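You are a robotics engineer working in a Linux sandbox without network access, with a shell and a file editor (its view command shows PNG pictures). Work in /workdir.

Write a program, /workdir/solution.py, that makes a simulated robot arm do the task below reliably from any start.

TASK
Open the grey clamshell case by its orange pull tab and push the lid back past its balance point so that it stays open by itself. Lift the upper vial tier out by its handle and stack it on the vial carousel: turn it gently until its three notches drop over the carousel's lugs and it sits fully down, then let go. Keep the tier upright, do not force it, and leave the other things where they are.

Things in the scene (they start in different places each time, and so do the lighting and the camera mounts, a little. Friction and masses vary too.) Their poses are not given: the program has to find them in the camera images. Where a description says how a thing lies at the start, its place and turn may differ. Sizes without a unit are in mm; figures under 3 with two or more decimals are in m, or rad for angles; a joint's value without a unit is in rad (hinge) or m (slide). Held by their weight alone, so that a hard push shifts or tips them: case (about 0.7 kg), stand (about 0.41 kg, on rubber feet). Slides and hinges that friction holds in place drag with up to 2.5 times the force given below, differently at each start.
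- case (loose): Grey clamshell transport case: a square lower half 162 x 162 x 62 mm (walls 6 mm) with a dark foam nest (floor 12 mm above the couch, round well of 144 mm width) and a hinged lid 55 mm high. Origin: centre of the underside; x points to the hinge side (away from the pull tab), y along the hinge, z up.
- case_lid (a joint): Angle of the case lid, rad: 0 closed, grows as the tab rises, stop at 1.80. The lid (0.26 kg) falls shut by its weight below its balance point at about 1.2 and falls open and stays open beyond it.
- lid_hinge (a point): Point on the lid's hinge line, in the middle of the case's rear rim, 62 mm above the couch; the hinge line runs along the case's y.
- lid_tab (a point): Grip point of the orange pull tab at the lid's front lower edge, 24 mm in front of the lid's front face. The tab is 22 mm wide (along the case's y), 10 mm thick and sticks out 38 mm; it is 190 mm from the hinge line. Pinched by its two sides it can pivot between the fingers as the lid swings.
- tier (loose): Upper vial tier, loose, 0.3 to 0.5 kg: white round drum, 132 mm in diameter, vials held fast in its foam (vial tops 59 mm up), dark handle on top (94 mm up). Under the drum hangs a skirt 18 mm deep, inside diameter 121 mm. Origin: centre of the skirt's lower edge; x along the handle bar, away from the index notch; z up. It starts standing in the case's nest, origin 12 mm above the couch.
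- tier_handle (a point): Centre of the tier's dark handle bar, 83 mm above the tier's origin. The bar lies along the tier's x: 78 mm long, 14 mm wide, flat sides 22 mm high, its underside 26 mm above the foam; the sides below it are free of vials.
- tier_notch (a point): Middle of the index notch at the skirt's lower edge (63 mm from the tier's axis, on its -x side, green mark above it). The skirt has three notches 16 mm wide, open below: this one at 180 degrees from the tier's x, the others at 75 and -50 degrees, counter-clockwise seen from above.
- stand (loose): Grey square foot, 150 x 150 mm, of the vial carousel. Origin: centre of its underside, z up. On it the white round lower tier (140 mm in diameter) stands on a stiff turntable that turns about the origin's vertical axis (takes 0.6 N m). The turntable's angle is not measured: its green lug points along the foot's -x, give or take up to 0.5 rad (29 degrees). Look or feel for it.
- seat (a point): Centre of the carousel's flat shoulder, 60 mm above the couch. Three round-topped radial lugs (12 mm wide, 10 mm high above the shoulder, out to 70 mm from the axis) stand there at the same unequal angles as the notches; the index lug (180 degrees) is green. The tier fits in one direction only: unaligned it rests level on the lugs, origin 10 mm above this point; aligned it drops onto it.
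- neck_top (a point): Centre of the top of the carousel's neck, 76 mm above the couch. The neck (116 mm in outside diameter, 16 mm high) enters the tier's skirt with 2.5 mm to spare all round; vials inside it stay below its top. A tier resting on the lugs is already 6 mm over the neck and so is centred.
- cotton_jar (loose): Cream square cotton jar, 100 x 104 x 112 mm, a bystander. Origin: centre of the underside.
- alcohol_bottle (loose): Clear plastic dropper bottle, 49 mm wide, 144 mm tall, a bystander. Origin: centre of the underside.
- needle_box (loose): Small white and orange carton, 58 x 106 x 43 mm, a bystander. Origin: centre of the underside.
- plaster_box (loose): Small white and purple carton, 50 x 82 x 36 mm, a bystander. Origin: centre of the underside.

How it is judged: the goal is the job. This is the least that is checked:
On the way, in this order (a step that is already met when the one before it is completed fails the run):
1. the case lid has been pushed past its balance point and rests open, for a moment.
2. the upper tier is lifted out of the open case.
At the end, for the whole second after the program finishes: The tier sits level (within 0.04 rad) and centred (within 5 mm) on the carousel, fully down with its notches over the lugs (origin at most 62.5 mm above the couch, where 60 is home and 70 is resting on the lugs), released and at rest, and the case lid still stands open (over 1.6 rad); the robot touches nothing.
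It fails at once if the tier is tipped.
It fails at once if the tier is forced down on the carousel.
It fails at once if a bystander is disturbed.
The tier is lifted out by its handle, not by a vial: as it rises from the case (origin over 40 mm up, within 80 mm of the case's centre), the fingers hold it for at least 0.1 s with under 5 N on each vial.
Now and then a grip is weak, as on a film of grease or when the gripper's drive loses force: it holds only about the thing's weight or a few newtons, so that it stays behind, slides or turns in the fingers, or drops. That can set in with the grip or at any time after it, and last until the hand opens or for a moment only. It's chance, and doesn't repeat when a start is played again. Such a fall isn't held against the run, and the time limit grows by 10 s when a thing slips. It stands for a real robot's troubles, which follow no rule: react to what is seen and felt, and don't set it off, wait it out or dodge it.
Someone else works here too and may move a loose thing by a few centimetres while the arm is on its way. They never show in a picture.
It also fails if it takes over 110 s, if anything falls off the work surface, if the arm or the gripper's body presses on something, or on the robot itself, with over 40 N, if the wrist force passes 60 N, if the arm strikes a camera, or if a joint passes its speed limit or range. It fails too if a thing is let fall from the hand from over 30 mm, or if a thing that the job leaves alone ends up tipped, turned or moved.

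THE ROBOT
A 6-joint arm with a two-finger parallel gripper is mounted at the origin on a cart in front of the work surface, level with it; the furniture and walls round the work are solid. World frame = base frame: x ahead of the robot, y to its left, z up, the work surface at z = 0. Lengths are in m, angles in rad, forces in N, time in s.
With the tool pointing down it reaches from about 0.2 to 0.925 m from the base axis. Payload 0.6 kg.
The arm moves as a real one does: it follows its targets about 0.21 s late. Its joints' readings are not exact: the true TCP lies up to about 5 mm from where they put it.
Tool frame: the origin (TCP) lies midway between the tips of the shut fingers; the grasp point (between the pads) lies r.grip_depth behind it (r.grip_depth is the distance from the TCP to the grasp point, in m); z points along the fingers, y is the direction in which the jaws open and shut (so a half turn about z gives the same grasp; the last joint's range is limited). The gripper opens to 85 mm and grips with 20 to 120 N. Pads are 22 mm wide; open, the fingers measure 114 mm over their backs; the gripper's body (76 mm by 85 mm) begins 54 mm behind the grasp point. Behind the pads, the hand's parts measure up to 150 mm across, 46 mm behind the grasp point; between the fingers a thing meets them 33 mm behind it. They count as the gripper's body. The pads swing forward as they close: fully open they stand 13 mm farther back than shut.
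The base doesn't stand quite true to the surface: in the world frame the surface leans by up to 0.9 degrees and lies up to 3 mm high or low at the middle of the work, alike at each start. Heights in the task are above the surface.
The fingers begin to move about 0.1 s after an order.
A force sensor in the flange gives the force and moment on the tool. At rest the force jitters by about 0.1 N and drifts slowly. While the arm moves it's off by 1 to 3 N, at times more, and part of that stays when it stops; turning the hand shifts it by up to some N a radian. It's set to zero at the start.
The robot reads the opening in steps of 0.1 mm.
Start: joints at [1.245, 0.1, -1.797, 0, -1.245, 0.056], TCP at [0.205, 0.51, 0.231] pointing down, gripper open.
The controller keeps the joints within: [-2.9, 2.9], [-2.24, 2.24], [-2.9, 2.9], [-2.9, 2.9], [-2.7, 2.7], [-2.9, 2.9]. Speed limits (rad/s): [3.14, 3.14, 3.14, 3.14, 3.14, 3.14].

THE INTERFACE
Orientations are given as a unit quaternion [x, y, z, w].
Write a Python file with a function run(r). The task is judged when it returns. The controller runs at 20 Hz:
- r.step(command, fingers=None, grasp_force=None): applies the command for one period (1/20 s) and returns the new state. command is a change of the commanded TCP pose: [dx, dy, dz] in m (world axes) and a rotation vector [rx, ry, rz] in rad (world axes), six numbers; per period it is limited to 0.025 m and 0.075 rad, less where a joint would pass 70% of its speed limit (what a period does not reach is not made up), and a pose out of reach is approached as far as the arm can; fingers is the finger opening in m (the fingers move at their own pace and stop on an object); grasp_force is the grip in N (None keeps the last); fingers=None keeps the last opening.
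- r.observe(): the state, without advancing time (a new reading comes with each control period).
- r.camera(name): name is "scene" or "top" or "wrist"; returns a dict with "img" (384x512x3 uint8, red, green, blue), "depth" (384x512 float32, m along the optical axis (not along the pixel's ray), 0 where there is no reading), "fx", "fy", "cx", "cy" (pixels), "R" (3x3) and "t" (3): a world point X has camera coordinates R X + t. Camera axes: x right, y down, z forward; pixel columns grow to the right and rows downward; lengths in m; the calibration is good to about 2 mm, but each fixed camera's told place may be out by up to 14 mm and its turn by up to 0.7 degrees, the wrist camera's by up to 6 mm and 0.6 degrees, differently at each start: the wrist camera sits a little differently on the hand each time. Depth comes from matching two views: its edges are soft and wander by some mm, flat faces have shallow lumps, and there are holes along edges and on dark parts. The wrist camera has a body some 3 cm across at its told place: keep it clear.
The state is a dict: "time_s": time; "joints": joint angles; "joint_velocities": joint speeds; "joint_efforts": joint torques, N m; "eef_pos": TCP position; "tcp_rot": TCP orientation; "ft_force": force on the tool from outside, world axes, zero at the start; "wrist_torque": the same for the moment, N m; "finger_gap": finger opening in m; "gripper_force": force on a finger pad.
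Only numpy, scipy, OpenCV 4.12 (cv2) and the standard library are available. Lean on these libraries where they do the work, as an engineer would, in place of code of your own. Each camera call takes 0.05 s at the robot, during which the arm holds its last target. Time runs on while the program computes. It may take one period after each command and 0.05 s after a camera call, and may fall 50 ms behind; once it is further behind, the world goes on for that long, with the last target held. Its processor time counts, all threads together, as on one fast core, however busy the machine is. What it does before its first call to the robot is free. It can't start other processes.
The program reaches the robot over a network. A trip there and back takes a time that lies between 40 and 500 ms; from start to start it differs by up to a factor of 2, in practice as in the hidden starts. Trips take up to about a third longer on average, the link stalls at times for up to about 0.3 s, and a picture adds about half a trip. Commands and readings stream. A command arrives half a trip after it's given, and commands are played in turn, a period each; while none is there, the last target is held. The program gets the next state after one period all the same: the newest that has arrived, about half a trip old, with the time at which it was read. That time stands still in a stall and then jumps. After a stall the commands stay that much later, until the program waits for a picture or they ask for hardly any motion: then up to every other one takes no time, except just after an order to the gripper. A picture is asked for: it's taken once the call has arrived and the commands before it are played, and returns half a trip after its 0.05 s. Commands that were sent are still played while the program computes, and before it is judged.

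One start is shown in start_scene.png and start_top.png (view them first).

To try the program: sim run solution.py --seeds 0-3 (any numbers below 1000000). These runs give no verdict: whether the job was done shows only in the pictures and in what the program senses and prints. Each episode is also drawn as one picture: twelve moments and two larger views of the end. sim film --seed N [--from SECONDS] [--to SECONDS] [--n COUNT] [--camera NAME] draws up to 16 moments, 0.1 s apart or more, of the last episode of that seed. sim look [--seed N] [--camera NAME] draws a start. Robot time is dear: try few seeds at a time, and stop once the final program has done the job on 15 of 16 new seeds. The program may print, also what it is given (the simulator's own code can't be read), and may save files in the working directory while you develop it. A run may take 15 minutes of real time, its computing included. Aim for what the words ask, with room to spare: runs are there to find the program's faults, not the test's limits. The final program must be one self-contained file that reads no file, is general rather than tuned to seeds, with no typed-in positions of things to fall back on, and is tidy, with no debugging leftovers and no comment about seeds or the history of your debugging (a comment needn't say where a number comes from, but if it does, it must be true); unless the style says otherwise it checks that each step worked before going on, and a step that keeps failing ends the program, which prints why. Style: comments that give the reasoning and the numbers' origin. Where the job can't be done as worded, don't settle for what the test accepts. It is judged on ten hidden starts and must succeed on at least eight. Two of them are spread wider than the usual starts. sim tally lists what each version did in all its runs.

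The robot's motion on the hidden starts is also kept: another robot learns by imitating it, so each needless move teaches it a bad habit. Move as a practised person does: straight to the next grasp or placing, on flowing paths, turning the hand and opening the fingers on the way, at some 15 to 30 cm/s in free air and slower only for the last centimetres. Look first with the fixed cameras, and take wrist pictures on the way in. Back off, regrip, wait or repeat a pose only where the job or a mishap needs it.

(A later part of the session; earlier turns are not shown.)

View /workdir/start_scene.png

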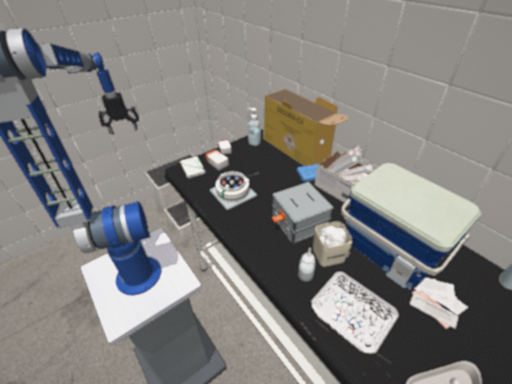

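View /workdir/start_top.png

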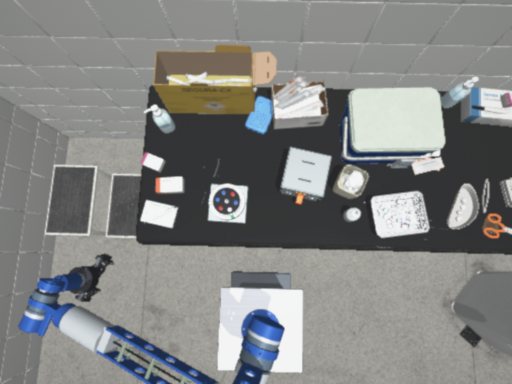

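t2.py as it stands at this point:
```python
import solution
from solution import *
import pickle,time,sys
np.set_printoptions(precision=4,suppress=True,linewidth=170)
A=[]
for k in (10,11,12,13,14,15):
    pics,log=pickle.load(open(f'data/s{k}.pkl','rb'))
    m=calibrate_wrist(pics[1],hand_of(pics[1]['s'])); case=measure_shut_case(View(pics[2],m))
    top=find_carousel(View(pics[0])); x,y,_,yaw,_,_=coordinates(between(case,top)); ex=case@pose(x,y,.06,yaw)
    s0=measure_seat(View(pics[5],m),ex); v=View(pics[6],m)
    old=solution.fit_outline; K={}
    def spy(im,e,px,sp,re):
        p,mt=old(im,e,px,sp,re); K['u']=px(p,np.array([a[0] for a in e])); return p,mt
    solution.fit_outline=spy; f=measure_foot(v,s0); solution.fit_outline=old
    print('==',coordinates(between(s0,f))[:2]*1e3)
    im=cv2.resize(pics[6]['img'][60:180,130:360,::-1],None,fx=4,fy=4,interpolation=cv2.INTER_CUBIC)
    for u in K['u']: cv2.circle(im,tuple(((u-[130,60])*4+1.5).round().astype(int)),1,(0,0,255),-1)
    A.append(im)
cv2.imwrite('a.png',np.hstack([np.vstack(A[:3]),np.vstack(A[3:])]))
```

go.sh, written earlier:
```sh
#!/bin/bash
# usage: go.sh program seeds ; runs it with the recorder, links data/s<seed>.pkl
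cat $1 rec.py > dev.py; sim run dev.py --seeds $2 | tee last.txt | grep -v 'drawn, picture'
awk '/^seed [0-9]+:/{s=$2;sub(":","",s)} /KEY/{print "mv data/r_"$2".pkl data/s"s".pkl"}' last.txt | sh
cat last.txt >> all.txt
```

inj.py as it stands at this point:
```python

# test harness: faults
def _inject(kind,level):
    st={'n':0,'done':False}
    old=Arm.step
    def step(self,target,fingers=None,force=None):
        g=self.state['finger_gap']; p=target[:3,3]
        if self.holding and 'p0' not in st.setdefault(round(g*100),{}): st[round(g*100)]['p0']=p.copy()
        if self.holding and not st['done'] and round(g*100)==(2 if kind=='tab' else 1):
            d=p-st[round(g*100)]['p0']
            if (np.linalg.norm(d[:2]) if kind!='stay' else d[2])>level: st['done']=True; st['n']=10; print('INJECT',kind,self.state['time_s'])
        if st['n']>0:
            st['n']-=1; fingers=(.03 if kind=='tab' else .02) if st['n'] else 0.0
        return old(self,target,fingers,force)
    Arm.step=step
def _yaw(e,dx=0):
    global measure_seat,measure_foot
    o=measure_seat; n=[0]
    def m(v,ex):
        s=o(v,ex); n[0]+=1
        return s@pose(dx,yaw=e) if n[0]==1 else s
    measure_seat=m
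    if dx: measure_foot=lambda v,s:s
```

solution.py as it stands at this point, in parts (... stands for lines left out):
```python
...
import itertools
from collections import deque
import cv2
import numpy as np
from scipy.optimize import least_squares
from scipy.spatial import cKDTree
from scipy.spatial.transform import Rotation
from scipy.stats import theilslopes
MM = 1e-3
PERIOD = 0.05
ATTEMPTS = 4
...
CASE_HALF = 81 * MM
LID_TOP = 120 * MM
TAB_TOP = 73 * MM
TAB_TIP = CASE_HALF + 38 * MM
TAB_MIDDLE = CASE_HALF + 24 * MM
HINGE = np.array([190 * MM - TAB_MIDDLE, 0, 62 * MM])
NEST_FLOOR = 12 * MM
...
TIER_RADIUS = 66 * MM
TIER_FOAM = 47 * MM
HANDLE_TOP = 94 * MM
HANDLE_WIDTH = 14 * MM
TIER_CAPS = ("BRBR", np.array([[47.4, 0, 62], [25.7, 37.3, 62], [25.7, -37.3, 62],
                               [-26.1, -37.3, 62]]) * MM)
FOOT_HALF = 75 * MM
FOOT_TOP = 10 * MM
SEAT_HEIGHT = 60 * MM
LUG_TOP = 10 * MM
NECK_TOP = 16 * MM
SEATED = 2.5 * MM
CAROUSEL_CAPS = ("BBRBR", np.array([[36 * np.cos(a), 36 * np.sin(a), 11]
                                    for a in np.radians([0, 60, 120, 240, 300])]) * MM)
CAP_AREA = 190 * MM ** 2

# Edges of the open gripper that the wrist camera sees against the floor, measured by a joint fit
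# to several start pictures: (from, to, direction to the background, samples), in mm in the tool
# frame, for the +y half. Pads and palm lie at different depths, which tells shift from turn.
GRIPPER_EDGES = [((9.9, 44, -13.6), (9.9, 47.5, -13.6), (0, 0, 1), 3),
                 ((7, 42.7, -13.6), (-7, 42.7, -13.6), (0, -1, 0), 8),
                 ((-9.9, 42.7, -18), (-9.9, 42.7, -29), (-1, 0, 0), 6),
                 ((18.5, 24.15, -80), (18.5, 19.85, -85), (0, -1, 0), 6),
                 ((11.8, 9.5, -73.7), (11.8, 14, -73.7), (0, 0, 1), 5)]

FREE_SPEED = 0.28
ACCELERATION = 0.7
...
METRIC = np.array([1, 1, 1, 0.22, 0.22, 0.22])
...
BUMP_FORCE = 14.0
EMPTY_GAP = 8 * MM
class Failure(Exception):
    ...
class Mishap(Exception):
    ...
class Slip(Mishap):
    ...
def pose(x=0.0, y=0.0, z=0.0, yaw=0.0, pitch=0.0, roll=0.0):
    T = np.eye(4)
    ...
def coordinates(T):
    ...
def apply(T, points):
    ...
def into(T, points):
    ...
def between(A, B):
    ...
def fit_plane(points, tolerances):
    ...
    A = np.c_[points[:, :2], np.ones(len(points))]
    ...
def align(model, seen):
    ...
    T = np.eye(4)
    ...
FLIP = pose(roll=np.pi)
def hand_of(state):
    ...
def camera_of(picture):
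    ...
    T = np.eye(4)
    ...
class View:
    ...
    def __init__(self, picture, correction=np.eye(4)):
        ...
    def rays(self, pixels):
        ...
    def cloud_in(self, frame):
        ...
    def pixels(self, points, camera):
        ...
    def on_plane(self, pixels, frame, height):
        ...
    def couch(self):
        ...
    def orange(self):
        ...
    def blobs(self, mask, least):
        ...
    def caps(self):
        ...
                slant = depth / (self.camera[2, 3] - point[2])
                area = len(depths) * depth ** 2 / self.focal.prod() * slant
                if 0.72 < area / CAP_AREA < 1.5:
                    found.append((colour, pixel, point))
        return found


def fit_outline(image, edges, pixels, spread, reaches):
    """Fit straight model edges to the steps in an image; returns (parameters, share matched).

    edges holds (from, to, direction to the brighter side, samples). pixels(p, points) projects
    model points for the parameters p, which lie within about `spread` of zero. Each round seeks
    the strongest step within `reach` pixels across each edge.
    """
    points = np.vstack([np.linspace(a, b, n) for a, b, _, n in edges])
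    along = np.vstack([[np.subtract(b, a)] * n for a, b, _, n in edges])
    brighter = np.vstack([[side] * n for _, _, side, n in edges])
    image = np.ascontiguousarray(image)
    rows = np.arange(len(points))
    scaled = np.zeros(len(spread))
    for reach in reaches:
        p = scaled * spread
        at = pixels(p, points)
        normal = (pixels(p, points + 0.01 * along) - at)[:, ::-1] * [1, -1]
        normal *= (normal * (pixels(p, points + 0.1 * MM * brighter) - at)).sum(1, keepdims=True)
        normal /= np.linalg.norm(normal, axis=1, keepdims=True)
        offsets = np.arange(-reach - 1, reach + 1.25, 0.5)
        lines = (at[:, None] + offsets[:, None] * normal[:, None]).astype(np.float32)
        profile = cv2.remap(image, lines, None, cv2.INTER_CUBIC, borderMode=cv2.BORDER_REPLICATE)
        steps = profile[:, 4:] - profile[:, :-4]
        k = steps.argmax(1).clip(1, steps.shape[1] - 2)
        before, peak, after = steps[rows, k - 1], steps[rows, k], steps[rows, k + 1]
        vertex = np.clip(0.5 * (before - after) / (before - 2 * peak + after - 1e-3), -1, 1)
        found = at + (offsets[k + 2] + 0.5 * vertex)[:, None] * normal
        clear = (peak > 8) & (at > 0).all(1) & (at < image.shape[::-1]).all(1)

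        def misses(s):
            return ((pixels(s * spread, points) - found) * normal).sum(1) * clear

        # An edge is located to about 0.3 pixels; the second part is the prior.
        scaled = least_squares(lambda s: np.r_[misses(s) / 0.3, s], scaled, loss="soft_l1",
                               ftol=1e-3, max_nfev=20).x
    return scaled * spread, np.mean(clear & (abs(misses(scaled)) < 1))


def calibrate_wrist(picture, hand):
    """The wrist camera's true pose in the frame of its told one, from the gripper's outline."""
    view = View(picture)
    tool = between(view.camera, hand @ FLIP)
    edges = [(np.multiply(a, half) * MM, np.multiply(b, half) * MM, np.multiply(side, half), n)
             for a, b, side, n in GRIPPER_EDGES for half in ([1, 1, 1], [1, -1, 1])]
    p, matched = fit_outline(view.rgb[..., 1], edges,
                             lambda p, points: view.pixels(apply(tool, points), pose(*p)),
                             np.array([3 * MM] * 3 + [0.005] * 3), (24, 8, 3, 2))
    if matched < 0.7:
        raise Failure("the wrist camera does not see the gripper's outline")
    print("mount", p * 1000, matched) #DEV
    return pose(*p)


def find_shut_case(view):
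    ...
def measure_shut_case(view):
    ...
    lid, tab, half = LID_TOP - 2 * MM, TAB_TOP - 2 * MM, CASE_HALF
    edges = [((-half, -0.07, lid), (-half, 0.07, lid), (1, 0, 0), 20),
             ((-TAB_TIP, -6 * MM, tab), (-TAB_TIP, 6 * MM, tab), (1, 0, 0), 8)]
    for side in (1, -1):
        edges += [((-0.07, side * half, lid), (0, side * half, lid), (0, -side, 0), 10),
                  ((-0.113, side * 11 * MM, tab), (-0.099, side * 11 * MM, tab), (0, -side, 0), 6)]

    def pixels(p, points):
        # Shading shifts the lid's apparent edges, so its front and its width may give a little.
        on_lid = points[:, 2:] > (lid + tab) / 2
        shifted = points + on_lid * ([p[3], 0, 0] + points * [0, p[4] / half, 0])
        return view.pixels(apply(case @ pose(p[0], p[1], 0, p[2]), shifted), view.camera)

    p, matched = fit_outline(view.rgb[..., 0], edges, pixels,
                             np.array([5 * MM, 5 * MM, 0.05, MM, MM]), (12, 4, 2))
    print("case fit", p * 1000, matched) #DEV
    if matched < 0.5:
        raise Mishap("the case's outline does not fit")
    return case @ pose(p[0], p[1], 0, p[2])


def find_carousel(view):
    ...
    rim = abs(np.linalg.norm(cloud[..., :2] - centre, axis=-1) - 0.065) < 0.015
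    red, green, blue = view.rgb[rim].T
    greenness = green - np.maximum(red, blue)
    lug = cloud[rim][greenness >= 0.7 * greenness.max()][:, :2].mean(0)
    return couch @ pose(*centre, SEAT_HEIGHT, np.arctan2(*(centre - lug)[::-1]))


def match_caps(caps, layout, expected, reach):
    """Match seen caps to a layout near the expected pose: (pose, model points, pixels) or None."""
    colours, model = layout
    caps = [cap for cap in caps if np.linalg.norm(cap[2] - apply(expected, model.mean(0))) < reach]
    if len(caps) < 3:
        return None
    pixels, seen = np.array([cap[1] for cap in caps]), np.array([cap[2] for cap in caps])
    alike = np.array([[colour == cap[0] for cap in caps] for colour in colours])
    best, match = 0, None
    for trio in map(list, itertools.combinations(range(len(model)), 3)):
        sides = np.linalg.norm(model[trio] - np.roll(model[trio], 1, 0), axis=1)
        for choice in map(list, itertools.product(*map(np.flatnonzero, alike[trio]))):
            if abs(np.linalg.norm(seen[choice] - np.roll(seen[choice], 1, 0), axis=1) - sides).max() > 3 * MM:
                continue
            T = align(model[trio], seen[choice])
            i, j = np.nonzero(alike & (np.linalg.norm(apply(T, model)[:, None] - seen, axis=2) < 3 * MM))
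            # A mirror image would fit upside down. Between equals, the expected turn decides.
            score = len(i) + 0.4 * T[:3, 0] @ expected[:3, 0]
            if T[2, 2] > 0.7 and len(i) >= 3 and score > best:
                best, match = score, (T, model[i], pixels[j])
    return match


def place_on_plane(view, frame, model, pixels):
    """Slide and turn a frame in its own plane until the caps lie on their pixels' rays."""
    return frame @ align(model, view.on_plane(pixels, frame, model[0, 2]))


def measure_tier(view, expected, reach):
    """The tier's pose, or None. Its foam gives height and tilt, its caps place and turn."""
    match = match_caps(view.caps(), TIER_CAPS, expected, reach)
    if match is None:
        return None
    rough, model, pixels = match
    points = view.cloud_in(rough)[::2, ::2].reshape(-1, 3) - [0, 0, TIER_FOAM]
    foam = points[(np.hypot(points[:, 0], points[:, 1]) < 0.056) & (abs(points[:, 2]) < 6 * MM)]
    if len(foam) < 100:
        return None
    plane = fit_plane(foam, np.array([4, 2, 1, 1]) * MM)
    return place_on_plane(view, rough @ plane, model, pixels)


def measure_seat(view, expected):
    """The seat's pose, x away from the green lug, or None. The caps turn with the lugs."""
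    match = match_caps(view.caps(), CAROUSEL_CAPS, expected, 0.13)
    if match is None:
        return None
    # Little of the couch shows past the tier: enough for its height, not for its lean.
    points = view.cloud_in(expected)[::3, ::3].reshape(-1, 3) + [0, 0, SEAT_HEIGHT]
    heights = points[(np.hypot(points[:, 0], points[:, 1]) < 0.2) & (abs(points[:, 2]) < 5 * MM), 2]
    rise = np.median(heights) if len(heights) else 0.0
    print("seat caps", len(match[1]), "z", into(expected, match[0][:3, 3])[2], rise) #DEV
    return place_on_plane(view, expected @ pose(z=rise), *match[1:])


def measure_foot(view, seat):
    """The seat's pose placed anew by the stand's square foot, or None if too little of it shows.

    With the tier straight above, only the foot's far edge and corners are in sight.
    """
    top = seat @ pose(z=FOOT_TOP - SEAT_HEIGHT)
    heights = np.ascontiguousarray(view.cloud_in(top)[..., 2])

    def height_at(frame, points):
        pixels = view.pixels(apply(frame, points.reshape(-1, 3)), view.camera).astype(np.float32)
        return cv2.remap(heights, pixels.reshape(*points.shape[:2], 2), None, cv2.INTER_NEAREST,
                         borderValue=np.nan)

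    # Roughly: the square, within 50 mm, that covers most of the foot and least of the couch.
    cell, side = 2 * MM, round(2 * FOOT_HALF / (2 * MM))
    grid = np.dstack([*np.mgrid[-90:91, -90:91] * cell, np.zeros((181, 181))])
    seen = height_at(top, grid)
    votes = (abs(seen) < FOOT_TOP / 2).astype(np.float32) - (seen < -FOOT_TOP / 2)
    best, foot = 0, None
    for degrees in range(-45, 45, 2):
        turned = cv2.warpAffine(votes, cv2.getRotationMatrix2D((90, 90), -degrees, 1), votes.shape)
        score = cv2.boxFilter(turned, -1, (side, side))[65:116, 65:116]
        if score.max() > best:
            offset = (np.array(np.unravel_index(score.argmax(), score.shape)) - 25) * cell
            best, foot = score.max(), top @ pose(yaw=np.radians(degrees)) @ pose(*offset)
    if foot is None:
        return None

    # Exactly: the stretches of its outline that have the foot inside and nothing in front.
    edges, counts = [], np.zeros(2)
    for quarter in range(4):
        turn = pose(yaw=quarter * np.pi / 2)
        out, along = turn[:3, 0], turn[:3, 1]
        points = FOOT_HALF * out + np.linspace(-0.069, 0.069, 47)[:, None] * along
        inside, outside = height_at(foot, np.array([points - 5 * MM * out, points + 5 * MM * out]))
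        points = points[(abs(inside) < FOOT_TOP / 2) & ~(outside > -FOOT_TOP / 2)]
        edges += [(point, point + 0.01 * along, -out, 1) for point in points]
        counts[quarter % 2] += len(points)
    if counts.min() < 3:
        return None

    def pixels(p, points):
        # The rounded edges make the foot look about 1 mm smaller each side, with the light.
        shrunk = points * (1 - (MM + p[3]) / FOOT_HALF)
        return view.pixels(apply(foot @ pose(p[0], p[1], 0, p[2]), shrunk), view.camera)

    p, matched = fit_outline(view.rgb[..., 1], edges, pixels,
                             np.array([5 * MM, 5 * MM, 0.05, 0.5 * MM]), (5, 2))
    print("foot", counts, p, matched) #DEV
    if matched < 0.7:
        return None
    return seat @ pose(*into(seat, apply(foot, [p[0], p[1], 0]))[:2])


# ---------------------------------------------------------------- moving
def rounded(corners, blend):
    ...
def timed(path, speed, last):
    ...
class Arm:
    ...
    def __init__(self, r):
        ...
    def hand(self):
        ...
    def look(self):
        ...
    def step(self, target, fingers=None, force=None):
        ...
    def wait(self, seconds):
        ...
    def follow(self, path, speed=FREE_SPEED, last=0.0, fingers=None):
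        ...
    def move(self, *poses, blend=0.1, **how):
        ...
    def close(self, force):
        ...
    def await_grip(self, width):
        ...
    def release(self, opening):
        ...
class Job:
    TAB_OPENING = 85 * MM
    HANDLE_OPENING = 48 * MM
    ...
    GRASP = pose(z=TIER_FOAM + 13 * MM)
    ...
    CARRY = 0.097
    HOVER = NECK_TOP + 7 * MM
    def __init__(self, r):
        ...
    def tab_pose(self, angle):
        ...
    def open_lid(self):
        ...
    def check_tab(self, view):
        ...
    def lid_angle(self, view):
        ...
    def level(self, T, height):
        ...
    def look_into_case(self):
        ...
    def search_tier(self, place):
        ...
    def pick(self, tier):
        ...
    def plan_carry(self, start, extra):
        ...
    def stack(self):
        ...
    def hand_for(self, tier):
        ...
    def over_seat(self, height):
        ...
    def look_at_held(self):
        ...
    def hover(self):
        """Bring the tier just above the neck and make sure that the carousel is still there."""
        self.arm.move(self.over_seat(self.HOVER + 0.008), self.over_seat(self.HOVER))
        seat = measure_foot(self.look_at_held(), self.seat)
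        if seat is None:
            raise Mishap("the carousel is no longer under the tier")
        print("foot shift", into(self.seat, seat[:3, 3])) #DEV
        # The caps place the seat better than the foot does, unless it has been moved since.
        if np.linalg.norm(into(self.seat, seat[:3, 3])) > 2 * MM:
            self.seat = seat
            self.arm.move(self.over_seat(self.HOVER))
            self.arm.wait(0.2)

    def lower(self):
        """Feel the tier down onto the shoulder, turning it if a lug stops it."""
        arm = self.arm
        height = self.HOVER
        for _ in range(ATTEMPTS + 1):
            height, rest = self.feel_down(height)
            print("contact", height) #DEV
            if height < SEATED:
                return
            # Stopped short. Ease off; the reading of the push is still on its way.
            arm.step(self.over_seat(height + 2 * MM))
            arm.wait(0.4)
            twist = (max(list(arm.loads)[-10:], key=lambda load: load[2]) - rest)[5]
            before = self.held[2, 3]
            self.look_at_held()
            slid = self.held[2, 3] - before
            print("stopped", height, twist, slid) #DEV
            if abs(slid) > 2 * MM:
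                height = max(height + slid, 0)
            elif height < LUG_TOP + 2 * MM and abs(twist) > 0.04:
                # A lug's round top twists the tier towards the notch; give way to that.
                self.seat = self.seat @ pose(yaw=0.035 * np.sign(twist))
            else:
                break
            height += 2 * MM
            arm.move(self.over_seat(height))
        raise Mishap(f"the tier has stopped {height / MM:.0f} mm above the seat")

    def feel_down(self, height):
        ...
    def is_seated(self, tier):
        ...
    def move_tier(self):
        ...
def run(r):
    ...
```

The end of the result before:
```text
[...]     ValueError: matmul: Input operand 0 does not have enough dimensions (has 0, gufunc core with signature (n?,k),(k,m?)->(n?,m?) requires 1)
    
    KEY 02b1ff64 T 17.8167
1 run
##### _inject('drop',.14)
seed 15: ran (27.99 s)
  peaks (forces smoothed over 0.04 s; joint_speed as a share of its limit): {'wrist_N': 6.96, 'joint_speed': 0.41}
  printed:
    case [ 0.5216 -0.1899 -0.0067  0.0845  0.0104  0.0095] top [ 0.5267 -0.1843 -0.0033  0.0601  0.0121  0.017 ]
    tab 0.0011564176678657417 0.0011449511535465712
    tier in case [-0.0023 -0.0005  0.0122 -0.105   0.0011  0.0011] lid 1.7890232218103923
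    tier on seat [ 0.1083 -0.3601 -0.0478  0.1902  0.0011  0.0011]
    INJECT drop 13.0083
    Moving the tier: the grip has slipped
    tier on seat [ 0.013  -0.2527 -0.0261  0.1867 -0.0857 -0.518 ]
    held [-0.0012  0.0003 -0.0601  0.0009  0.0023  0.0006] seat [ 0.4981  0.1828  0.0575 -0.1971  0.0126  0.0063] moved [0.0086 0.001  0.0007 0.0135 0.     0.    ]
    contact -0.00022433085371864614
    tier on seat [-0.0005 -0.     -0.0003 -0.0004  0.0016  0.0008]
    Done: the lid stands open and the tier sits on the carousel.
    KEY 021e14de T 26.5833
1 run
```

```bash
cd /workdir; wc -l solution.py; python3 - <<'E'
from solution import *
import pickle
np.set_printoptions(precision=4,suppress=True,linewidth=170)
pics,log=pickle.load(open('data/s18.pkl','rb')); m=calibrate_wrist(pics[1],hand_of(pics[1]['s']))
print(View(pics[-1],m).caps(), coordinates(find_carousel(View(pics[0]))))
A=[pics[-1]['img'][...,::-1]]
for k in (16,12,13):
    pics,log=pickle.load(open(f'data/s{k}.pkl','rb')); A.append(pics[5 if k!=16 else 8]['img'][...,::-1])
cv2.imwrite('a.png',np.hstack(A))
E
```

View /workdir/a.png

```text
871 solution.py
mount [  2.126    1.6593   2.9125   1.0907 -22.4939  48.389 ] 0.7142857142857143
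[('B', array([445.9526,   3.4545]), array([0.7847, 0.0126, 0.0111])), ('B', array([224.5429,  39.1959]), array([0.687 , 0.1621, 0.0715])), ('B', array([244.4901, 171.6077]), array([0.6227, 0.1186, 0.1582])), ('B', array([323.3977, 216.7134]), array([0.6153, 0.0765, 0.1562])), ('R', array([131.7131,  45.6824]), array([0.6616, 0.2193, 0.0737])), ('R', array([166.2497, 216.029 ]), array([0.5898, 0.146 , 0.1583]))] [ 0.6586  0.1884  0.0481  0.3968 -0.001   0.0189]
```

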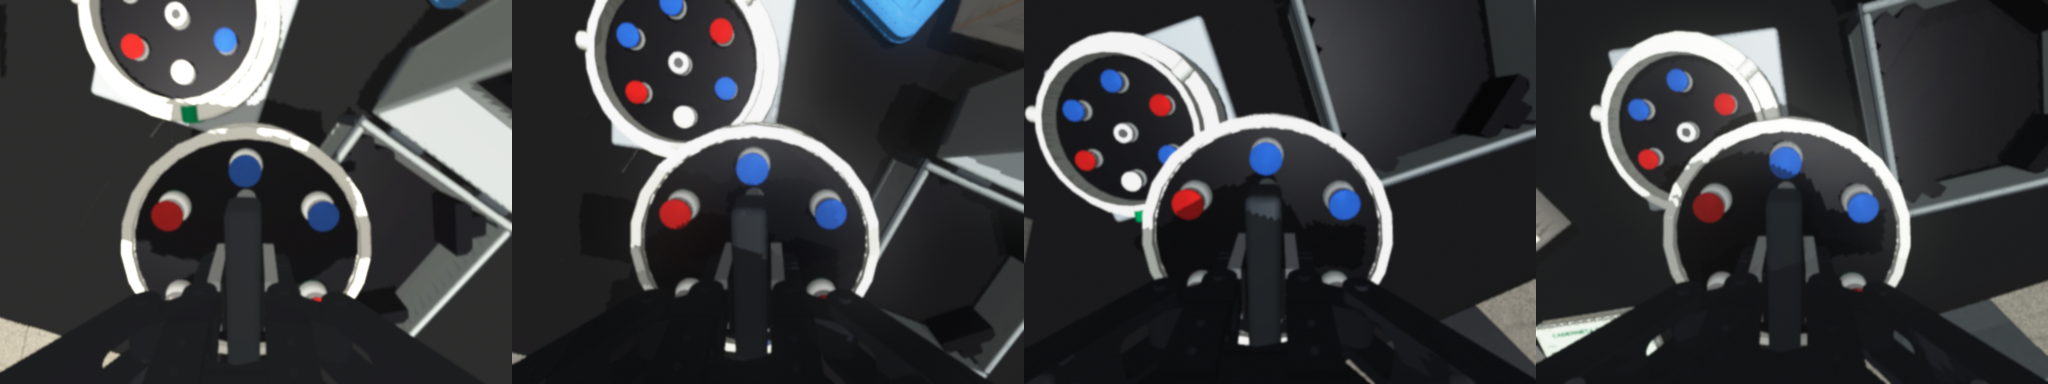

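```bash
cd /workdir; grep mount all.txt | tail -13; python3 - <<'E'
from solution import *
import pickle
np.set_printoptions(precision=2,suppress=True,linewidth=170)
A=[]
for k in (18,17):
    pics,log=pickle.load(open(f'data/s{k}.pkl','rb')); A.append(cv2.resize((255*(pics[1]['img'][200:384,60:420,::-1]/255.)**.6).astype(np.uint8),None,fx=2.5,fy=2.5))
cv2.imwrite('a.png',np.hstack(A))
E
```

View /workdir/a.png

```text
    mount [-2.7324 -1.4067  3.0716  0.1089 -0.8571 -3.3406] 1.0
    mount [ 1.6431 -1.4956  2.2287 -6.3906 -2.1312  5.6714] 1.0
    mount [-2.7396 -1.4374  3.0791  0.1141 -0.804  -3.5926] 1.0
    mount [ 2.5338 -2.9644 -2.3208  4.1064  5.8848  0.4773] 1.0
    mount [-1.1353 -3.9487 -1.7801 -3.8271 -7.9228  3.3586] 0.9464285714285714
    mount [-1.0217  0.8449  5.5097 -1.5468  6.5174  3.5399] 1.0
    mount [-2.9825 -1.827   4.0881 -1.5663 -3.7675 -3.8344] 1.0
    mount [-2.6202 -3.569   1.797  -0.28    4.9676 -3.4982] 1.0
    mount [ 4.0706  0.5053  4.772  -0.7457  5.5315  8.4263] 0.9821428571428571
    mount [ 0.611  -3.7406  3.4713 -3.294  -1.3234  4.446 ] 1.0
    mount [ 0.4667  1.7425  6.02   -6.1748 -1.0371 -1.4156] 1.0
    mount [-1.9046 -4.3041  4.3119 -4.0217  2.7313  4.5571] 1.0
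    mount [ 4.0798  0.5117  4.7596 -0.6892  5.5107  8.4507] 0.9821428571428571
```

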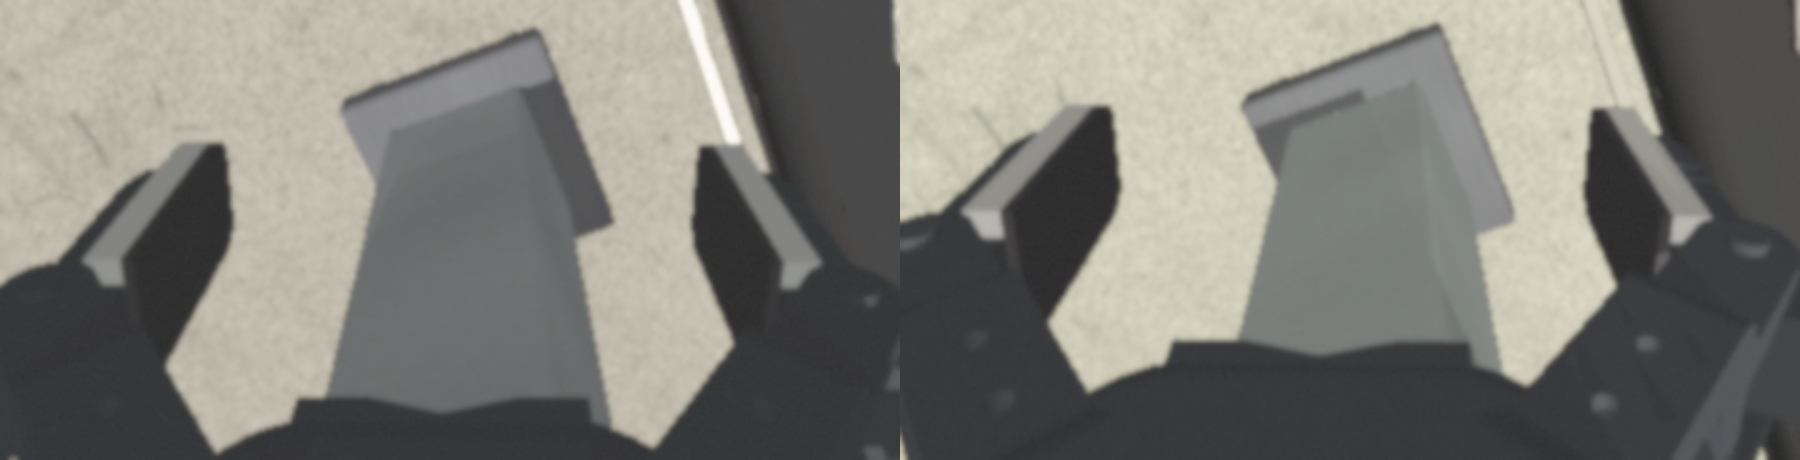

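```bash
cd /workdir; python3 - <<'E'
s=open('solution.py').read()
s=s.replace("def fit_outline(image, edges, pixels, spread, reaches):","def fit_outline(image, edges, pixels, spread, reaches, start=0.0):")
s=s.replace("    scaled = np.zeros(len(spread))\n","    scaled = start / spread\n")
a=s.index("    p, matched = fit_outline(view.rgb[..., 1], edges,\n                             lambda"); b=s.index("    if matched < 0.7:\n        raise Failure(\"the wrist")
s=s[:a]+'''
    def pixels(p, points):
        return view.pixels(apply(tool, points), pose(*p))

    # The pads first: being farther from the lens, they are shifted half as far as the palm.
    spread = np.array([3 * MM] * 3 + [0.005] * 3)
    p, _ = fit_outline(view.rgb[..., 1], edges[:6], pixels, spread, (22, 10, 4))
    p, matched = fit_outline(view.rgb[..., 1], edges, pixels, spread, (10, 3, 2), p)
'''+s[b:]
s=s.replace("# frame, for the +y half. Pads and palm lie at different depths, which tells shift from turn.","# frame, for the +y half. The first three are the pad's, the others lie nearer the lens, at the\n# palm: two depths tell a shift of the camera from a turn.")
a=s.index("def measure_seat"); b=s.index("    # Little of the couch")
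s=s[:a]+'''def measure_seat(view, expected):
    """The seat's pose, x away from the green lug, or None. The caps turn with the lugs.

    Two caps are enough: the carousel stands upright, and pairs of like colours and length differ
    in direction by at least 60 degrees, far more than the expected turn can be out.
    """
    colours, model = CAROUSEL_CAPS
    caps = [cap for cap in view.caps()
            if abs(into(expected, cap[2])[2] - model[0, 2]) < 5 * MM
            and np.linalg.norm(into(expected, cap[2])) < 0.13]
    if len(caps) < 2:
        return None
    # Places on the seat's plane are complex numbers here.
    seen = np.array([into(expected, cap[2])[:2] for cap in caps]) @ [1, 1j]
    layout = model[:, :2] @ [1, 1j]
    alike = np.array([[colour == cap[0] for cap in caps] for colour in colours])
    i = j = []
    for (a, u), (b, v) in itertools.combinations(np.argwhere(alike), 2):
        turn = (seen[u] - seen[v]) / (layout[a] - layout[b]) if a != b else 0
        if abs(abs(turn) - 1) < 0.06 and abs(np.angle(turn)) < 0.45:
            placed = seen[u] + turn * (layout - layout[a])
            pairs = np.nonzero(alike & (abs(placed[:, None] - seen) < 3 * MM))
            if len(pairs[0]) > len(i):
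                i, j = pairs
    if len(i) < 2:
        return None
'''+s[b:]
s=s.replace('''    print("seat caps", len(match[1]), "z", into(expected, match[0][:3, 3])[2], rise) #DEV
    return place_on_plane(view, expected @ pose(z=rise), *match[1:])''','''    print("seat caps", len(i), rise) #DEV
    return place_on_plane(view, expected @ pose(z=rise), model[i], np.array([caps[k][1] for k in j]))''')
s=s.replace('''    return frame @ align(model, view.on_plane(pixels, frame, model[0, 2]))''','''    seen = view.on_plane(pixels, frame, model[0, 2])[:, :2] @ [1, 1j]
    layout = model[:, :2] @ [1, 1j]
    yaw = np.angle(np.vdot(layout - layout.mean(), seen - seen.mean()))
    origin = seen.mean() - np.exp(1j * yaw) * layout.mean()
    return frame @ pose(origin.real, origin.imag, 0, yaw)''')
s=s.replace('''def match_caps(caps, layout, expected, reach):
    """Match seen caps to a layout near the expected pose: (pose, model points, pixels) or None."""
    colours, model = layout''','''def match_tier(caps, expected, reach):
    """Match three or more caps to a tier that may lie tilted: (pose, model points, pixels) or None."""
    colours, model = TIER_CAPS''').replace("match_caps(view.caps(), TIER_CAPS, expected, reach)","match_tier(view.caps(), expected, reach)")
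s=s.replace('''        # The rounded edges make the foot look about 1 mm smaller each side, with the light.
        shrunk = points * (1 - (MM + p[3]) / FOOT_HALF)
        return view.pixels(apply(foot @ pose(p[0], p[1], 0, p[2]), shrunk), view.camera)''','''        # The edges are rounded: their outline lies a little below the top, and shading shifts it.
        outline = points * (1 + p[3] / FOOT_HALF)
        return view.pixels(apply(foot @ pose(p[0], p[1], -2 * MM, p[2]), outline), view.camera)''')
s=s.replace("seat[:3, 3])) > 2 * MM:","seat[:3, 3])) > 3 * MM:")
open('solution.py','w').write(s)
E
python3 t2.py | grep -e == -e foot -e "seat caps"
cat > t3.py <<'E'
from solution import *
import solution,pickle,time
np.set_printoptions(precision=2,suppress=True,linewidth=170)
rng=np.random.default_rng(0); solution.print=lambda *a:None
ims=[]
for k in range(19):
    pics,log=pickle.load(open(f'data/s{k}.pkl','rb')); ims.append((pics[1],hand_of(pics[1]['s'])))
for k,(pic,hand) in enumerate(ims):
    t=time.process_time(); m=calibrate_wrist(pic,hand); t=time.process_time()-t; true=camera_of(pic)@m; errs=[]
    for _ in range(20):
        d=rng.normal(size=3); w=rng.normal(size=3); e=pose(*(d/np.linalg.norm(d)*.007),*(w/np.linalg.norm(w)*.0105))
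        T=np.linalg.inv(true@e); q=dict(pic,R=T[:3,:3],t=T[:3,3])
        try: errs.append(abs(coordinates(between(true,camera_of(q)@calibrate_wrist(q,hand))))*1e3)
        except Failure: errs.append(np.full(6,99))
    print(k,coordinates(m)*1e3,np.max(errs,0),round(t,2))
pics,log=pickle.load(open('data/s18.pkl','rb')); m=calibrate_wrist(pics[1],hand_of(pics[1]['s'])); case=measure_shut_case(View(pics[2],m))
x,y,_,yaw,_,_=coordinates(between(case,find_carousel(View(pics[0])))); print(coordinates(measure_seat(View(pics[-1],m),case@pose(x,y,.06,yaw)))*1e3)
E
python3 t3.py
```

```text
seat caps 5 -5.917675793171151e-05
foot [37. 20.] [ 0.0006  0.0013 -0.0054 -0.0002] 1.0
== [ 0.3254 -0.8023]
seat caps 4 -0.0009346833080053352
foot [31. 23.] [ 0.0028 -0.001  -0.0014 -0.0004] 1.0
== [0.5655 1.2041]
seat caps 4 -0.0005430714786052726
foot [30. 21.] [ 0.0004 -0.0003  0.0149 -0.0005] 1.0
== [ 0.4462 -0.2307]
seat caps 4 -0.0005889856815338157
foot [38. 22.] [ 0.0003 -0.0002  0.0078 -0.0005] 1.0
== [ 0.353  -0.1496]
seat caps 4 0.00032048061490058677
foot [35. 20.] [ 0.0003  0.0008 -0.0112  0.0003] 1.0
== [ 0.0439 -1.2416]
seat caps 5 0.0006135566532611825
foot [16. 23.] [ 0.0012  0.0023 -0.0241 -0.0002] 1.0
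== [-0.9254  2.2908]
0 [-3.34 -3.46  2.16  4.68  7.89  4.09] [0.03 0.12 0.01 0.29 0.31 1.1 ] 0.02
1 [ 3.17 -2.79  1.64  4.7   3.81  0.11] [0.04 0.06 0.01 0.36 0.31 0.5 ] 0.02
2 [-1.11 -3.86 -0.54 -5.44 -2.77  5.6 ] [0.02 0.12 0.01 0.45 0.29 1.06] 0.02
3 [-1.4  -0.34  3.81  1.58  5.38  3.45] [0.02 0.11 0.02 0.37 0.29 1.02] 0.02
4 [-0.55  1.87 -2.78  5.06  0.95 -1.14] [0.02 0.08 0.02 0.3  0.21 0.63] 0.02
5 [-2.27  4.07  0.17 -4.4   1.3  -1.61] [0.02 0.05 0.01 0.31 0.17 0.42] 0.02
6 [-2.64 -1.41  5.44  3.24  3.14  2.11] [0.02 0.05 0.01 0.28 0.2  0.45] 0.03
7 [ 1.68 -0.54  2.58  5.87 -2.11  2.14] [0.02 0.08 0.01 0.26 0.18 0.68] 0.02
8 [ 1.65 -1.48  2.23 -6.4  -2.16  5.78] [0.02 0.1  0.02 0.38 0.25 0.84] 0.02
9 [-2.72 -1.44  3.09  0.12 -0.88 -3.63] [0.01 0.09 0.01 0.24 0.16 0.77] 0.02
10 [ 2.53 -2.96 -2.3   4.07  5.9   0.5 ] [0.03 0.07 0.02 0.37 0.26 0.58] 0.02
11 [-1.14 -3.94 -1.79 -3.93 -7.96  3.36] [0.02 0.12 0.01 0.55 0.25 1.08] 0.02
12 [-1.04  0.86  5.52 -1.5   6.56  3.65] [0.02 0.07 0.01 0.3  0.17 0.62] 0.02
13 [-2.99 -1.81  4.1  -1.62 -3.76 -3.77] [0.01 0.09 0.01 0.21 0.18 0.84] 0.02
14 [-2.63 -3.56  1.78 -0.31  4.99 -3.42] [0.02 0.1  0.01 0.24 0.22 0.85] 0.02
15 [ 4.06  0.53  4.77 -0.74  5.51  8.56] [0.02 0.07 0.01 0.2  0.21 0.73] 0.02
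16 [ 0.6  -3.74  3.46 -3.32 -1.3   4.49] [0.02 0.07 0.   0.23 0.17 0.62] 0.02
17 [ 0.47  1.76  6.03 -6.15 -1.03 -1.3 ] [0.02 0.07 0.01 0.4  0.19 0.67] 0.02
18 [-1.91 -4.3   4.3  -4.14  2.76  4.7 ] [0.02 0.11 0.01 0.42 0.16 1.07] 0.02
[685.92 196.18  55.28 430.06   2.75  10.69]
```

```bash
cd /workdir; python3 - <<'E'
s=open('solution.py').read()
a=s.index("        # The caps place the seat better"); b=s.index("    def lower(self)")
s=s[:a]+'''        moved = np.linalg.norm(into(self.seat, seat[:3, 3]))
        self.seat = seat
        # A small correction is made on the way down.
        if moved > 3 * MM:
            self.arm.move(self.over_seat(self.HOVER))
            self.arm.wait(0.2)

'''+s[b:]
s=s.replace('"""Bring the tier just above the neck and make sure that the carousel is still there."""','"""Bring the tier just above the neck and centre it there: the stand may have been moved."""')
s=s.replace("pose(p[0], p[1], -2 * MM, p[2]), outline","pose(p[0], p[1], -MM, p[2]), outline")
open('solution.py','w').write(s)
s=open('inj.py').read()
s=s.replace("if n[0]==1 else s","if n[0]==1 and s is not None else s")
s+='''
def _case(dx,dy):
    global measure_shut_case
    o=measure_shut_case; n=[0]
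    def m(v):
        n[0]+=1
        return o(v)@pose(dx,dy) if n[0]==1 else o(v)
    measure_shut_case=m
def _late(z,n):
    old=Arm.step; st={'n':-1}
    def step(self,target,fingers=None,force=None):
        if self.holding and self.state['finger_gap']<.018:
            if target[2,3]>.15: st['up']=1
            if st.get('up') and st['n']<0 and target[2,3]<z: st['n']=n; print('INJECT late')
        if st['n']>0:
            st['n']-=1; fingers=.0145 if st['n'] else 0.0
        return old(self,target,fingers,force)
    Arm.step=step
'''
open('inj.py','w').write(s)
E
t(){ (cat solution.py inj.py; echo "$1") > f.py; echo "##### $1"; ./go.sh f.py $2 | grep -v -e mount -e "case fit" -e "^    foot \[" ; }
t "_inject('tab',.125); _inject('stay',.001)" 18; t "_case(.005,.025); _late(.136,6)" 19;  t "_case(.025,0); _inject('drop',.17)" 20
cat > clr.py <<'E'
from solution import *
import solution,pickle,sys
solution.print=lambda *a:None
for k in map(int,sys.argv[1:]):
    pics,log=pickle.load(open(f'data/s{k}.pkl','rb')); m=calibrate_wrist(pics[1],hand_of(pics[1]['s'])); case=measure_shut_case(View(pics[2],m))
    v=View(pics[0]); tc=find_shut_case(v); st=find_carousel(v); P=v.cloud.reshape(-1,3); L=into(tc,P)
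    P=P[(L[:,2]>.025)&(L[:,2]<.4)&(P[:,0]>.33)&(P[:,0]<.95)&(abs(P[:,1])<.5)&~((abs(L[:,:2]).max(1)<.093)|((L[:,0]<0)&(L[:,0]>-.135)&(abs(L[:,1])<.03)))&(np.linalg.norm(P[:,:2]-st[:2,3],axis=1)>.09)]
    P=P+(case-tc)[:3,3]; best=(9,)
    for s in log[::2]:
        Q=into(hand_of(s),P)
        for c,h in (((0,0,.03),(.012,.057,.03)),((0,0,.085),(.02,.075,.025)),((0,0,.15),(.043,.043,.08)),((.072,0,.143),(.02,.02,.02))):
            d=np.linalg.norm(np.maximum(abs(Q-c)-h,0),axis=1); i=np.argsort(d)[2]
            if d[i]<best[0]: best=(d[i],s['time_s'],c,P[i].round(2))
    print(k,coordinates(case)[[0,1,3]].round(2),coordinates(st)[:2].round(2),round(best[0]*1e3),*best[1:])
E
python3 clr.py $(seq 0 20)
```

```text
##### _inject('tab',.125); _inject('stay',.001)
seed 18: ran (10.73 s)
  peaks (forces smoothed over 0.04 s; joint_speed as a share of its limit): {'wrist_N': 5.97, 'joint_speed': 0.31}
  printed:
    case [ 0.5713 -0.0158 -0.005  -0.2095  0.0086  0.0069] top [ 0.5797 -0.0034 -0.0148 -0.2085  0.01    0.0161]
    tab 0.0007348167300224306 0.0005140448734164233
    INJECT tab 6.9833
    Opening the lid: the grip has slipped
    Traceback (most recent call last):
      File "/workdir/dev.py", line 958, in run
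        try: _run(w)
             ~~~~^^^
      File "/workdir/dev.py", line 899, in run
        job.open_lid()
        ~~~~~~~~~~~~^^
      File "/workdir/dev.py", line 673, in open_lid
        shut = find_shut_case(view)
      File "/workdir/dev.py", line 308, in find_shut_case
        across, front = np.array([(y, x.min()) for y, x in strips if len(x)]).T
        ^^^^^^^^^^^^^
    ValueError: not enough values to unpack (expected 2, got 0)
    
    KEY 02b1ff64 T 9.325
1 run
##### _case(.005,.025); _late(.136,6)
seed 19: ran (23.43 s)
  peaks (forces smoothed over 0.04 s; joint_speed as a share of its limit): {'wrist_N': 10.9, 'joint_speed': 0.3}
  printed:
    case [ 0.5576  0.0129 -0.0055 -0.22    0.014   0.0073] top [ 0.5627  0.0101 -0.0101 -0.1965  0.0068  0.0142]
    tab -0.004272150754928594 -0.024355559330433606
    Opening the lid: the case has moved
    case [ 0.5515 -0.0038 -0.0057 -0.3399  0.015   0.0058] top [ 0.5627  0.0101 -0.0101 -0.1965  0.0068  0.0142]
    tab 0.0013563504219055167 6.208742503076813e-05
    tier in case [ 0.004   0.002   0.0124 -0.0608 -0.0006  0.0022] lid 1.821315158014468
    tier on seat [-0.025  -0.2574 -0.0476 -0.4779 -0.0006  0.0022]
    seat caps 4 -9.753048419952615e-05
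    held [-0.0003  0.0001 -0.0603  0.0004  0.0012 -0.0008] seat [0.5655 0.2561 0.0568 0.1375 0.0107 0.0121] moved [ 0.0038  0.001  -0.0001  0.0603  0.      0.    ]
    foot shift [ 0.0011 -0.0017 -0.    ]
    INJECT late
    contact 0.01896509137234935
    stopped 0.01896509137234935 -0.186437910710407 -0.018720415610321298
    contact 4.1556540974069245e-05
    tier on seat [-0.001   0.0004 -0.0002 -0.0036 -0.0001 -0.0012]
    Done: the lid stands open and the tier sits on the carousel.
    KEY 0249ad63 T 22.05
1 run
##### _case(.025,0); _inject('drop',.17)
seed 20: ran (32.72 s)
  peaks (forces smoothed over 0.04 s; joint_speed as a share of its limit): {'wrist_N': 33.41, 'joint_speed': 0.32}; upsets: ['stand was moved 26 mm at 4.8 s']
  printed:
    case [ 0.6158 -0.0994 -0.0063  0.0111  0.0117  0.0099] top [ 0.5928 -0.1076  0.0084  0.0398  0.0118  0.0022]
    tab -0.018422543019056326 0.00022369241341948457
    Opening the lid: the case has moved
    case [ 0.6048 -0.0987 -0.0061  0.0235  0.012   0.0098] top [ 0.5928 -0.1076  0.0084  0.0398  0.0118  0.0022]
    tab 0.002020733296871177 0.0004520536400377745
    tier in case [-0.0008  0.0027  0.012  -0.1466  0.0002  0.0011] lid 1.79211522746139
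    tier on seat [ 0.0192 -0.2101 -0.048   0.0699  0.0002  0.0011]
    seat caps 4 8.76238942146279e-05
    held [-0.      0.0002 -0.0604  0.0013 -0.0016  0.    ] seat [ 0.6016  0.1314  0.0562 -0.1832  0.0138  0.0071] moved [-0.0276  0.0131  0.0001  0.0099  0.      0.    ]
    INJECT drop 16.6917
    foot shift [ 0.0008 -0.0005  0.    ]
    contact 0.02834111658846373
    stopped 0.02834111658846373 0.5288138791831658 -0.009284300305008486
    contact 0.02513499936188921
    stopped 0.02513499936188921 -0.06508626805155288 2.5672263653769845e-05
    Stacking the tier: the tier has stopped 25 mm above the seat
    seat caps 5 1.0186284780500099e-05
    held [-0.0124 -0.0001 -0.071  -0.0001  0.108  -0.0025] seat [ 0.6111  0.1479  0.0563 -0.2473  0.0142  0.0062] moved [ 0.0056  0.0185  0.     -0.0641  0.      0.    ]
    foot shift [ 0.0002 -0.0001  0.    ]
    contact 0.02677152836488167
    stopped 0.02677152836488167 -0.1812439926429723 6.274306648662575e-05
    Stacking the tier: the tier has stopped 27 mm above the seat
    seat caps 5 -2.93986499309562e-05
    held [-0.0124 -0.0001 -0.071  -0.0001  0.1078 -0.0028] seat [ 0.6112  0.1478  0.0562 -0.2484  0.0142  0.0062] moved [-0.0001  0.     -0.     -0.001   0.     -0.    ]
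    foot shift [ 0.0001  0.     -0.    ]
    contact 0.02684358466015503
    stopped 0.02684358466015503 -0.20908715495867586 4.096679599738251e-05
    Stacking the tier: the tier has stopped 27 mm above the seat
    seat caps 5 -2.9158368706705406e-05
    held [-0.0125 -0.0001 -0.071  -0.0006  0.1097 -0.0025] seat [ 0.6112  0.1478  0.0562 -0.2485  0.0142  0.0062] moved [-0.0001 -0.     -0.     -0.0002  0.      0.    ]
    foot shift [ 0.0001  0.     -0.    ]
    contact 0.02687610794069209
    stopped 0.02687610794069209 -0.20824911216757347 2.0712627651076065e-06
    Stacking the tier: the tier has stopped 27 mm above the seat
    Stopped: the tier could not be seated
    KEY 000141c0 T 31.3583
1 run
0 [ 0.56  0.14 -0.06] [ 0.57 -0.14] 62 10.725 (0, 0, 0.03) [0.62 0.23 0.04]
1 [ 0.54 -0.17  0.19] [0.46 0.23] 54 11.3167 (0, 0, 0.03) [ 0.57 -0.27  0.03]
2 [ 0.56  0.2  -0.21] [0.57 0.01] 44 5.4083 (0, 0, 0.03) [0.52 0.3  0.06]
3 [ 0.6  -0.06  0.04] [0.57 0.2 ] 51 10.9833 (0, 0, 0.03) [ 0.61 -0.15  0.03]
4 [ 0.59  0.17 -0.21] [ 0.5 -0. ] 56 10.7583 (0, 0, 0.03) [0.57 0.27 0.04]
5 [ 0.59 -0.13 -0.11] [0.52 0.18] 19 5.225 (0, 0, 0.03) [ 0.51 -0.05  0.06]
6 [ 0.53  0.16 -0.06] [ 0.59 -0.09] 51 10.25 (0, 0, 0.03) [0.54 0.26 0.04]
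7 [ 0.56 -0.14 -0.14] [0.54 0.12] 38 11.125 (0, 0, 0.03) [ 0.54 -0.24  0.08]
8 [0.52 0.15 0.14] [ 0.58 -0.07] 53 5.6333 (0, 0, 0.03) [0.44 0.24 0.04]
9 [ 0.58 -0.06  0.05] [0.68 0.18] 58 11.4333 (0, 0, 0.03) [ 0.58 -0.16  0.02]
10 [ 0.57 -0.01 -0.13] [0.55 0.24] 52 10.725 (0, 0, 0.03) [ 0.58 -0.11  0.04]
11 [ 0.54  0.14 -0.24] [ 0.63 -0.09] 52 5.0583 (0, 0, 0.03) [0.49 0.26 0.03]
12 [ 0.6  -0.07 -0.16] [0.66 0.16] 17 5.6417 (0, 0, 0.03) [ 0.5  -0.11  0.04]
13 [ 0.56 -0.02 -0.12] [0.64 0.23] 72 11.225 (0, 0, 0.03) [ 0.66 -0.01  0.05]
14 [ 0.62 -0.12  0.18] [0.48 0.14] 53 12.1 (0, 0, 0.03) [ 0.64 -0.21  0.03]
15 [ 0.52 -0.19  0.08] [0.49 0.19] 45 6.0667 (0, 0, 0.085) [ 0.41 -0.32  0.09]
16 [ 0.61 -0.11 -0.08] [0.67 0.15] 54 16.6583 (0, 0, 0.03) [ 0.58 -0.21  0.03]
17 [ 0.61  0.1  -0.07] [ 0.58 -0.11] 30 5.475 (0, 0, 0.03) [0.51 0.06 0.03]
18 [ 0.57 -0.02 -0.21] [0.66 0.19] 123 6.175 (0, 0, 0.03) [0.61 0.07 0.02]
19 [ 0.55 -0.01 -0.22] [0.57 0.27] 55 9.45 (0, 0, 0.03) [0.52 0.09 0.02]
20 [ 0.59 -0.1   0.01] [0.61 0.1 ] 60 14.7583 (0, 0, 0.03) [ 0.64 -0.2   0.03]
```

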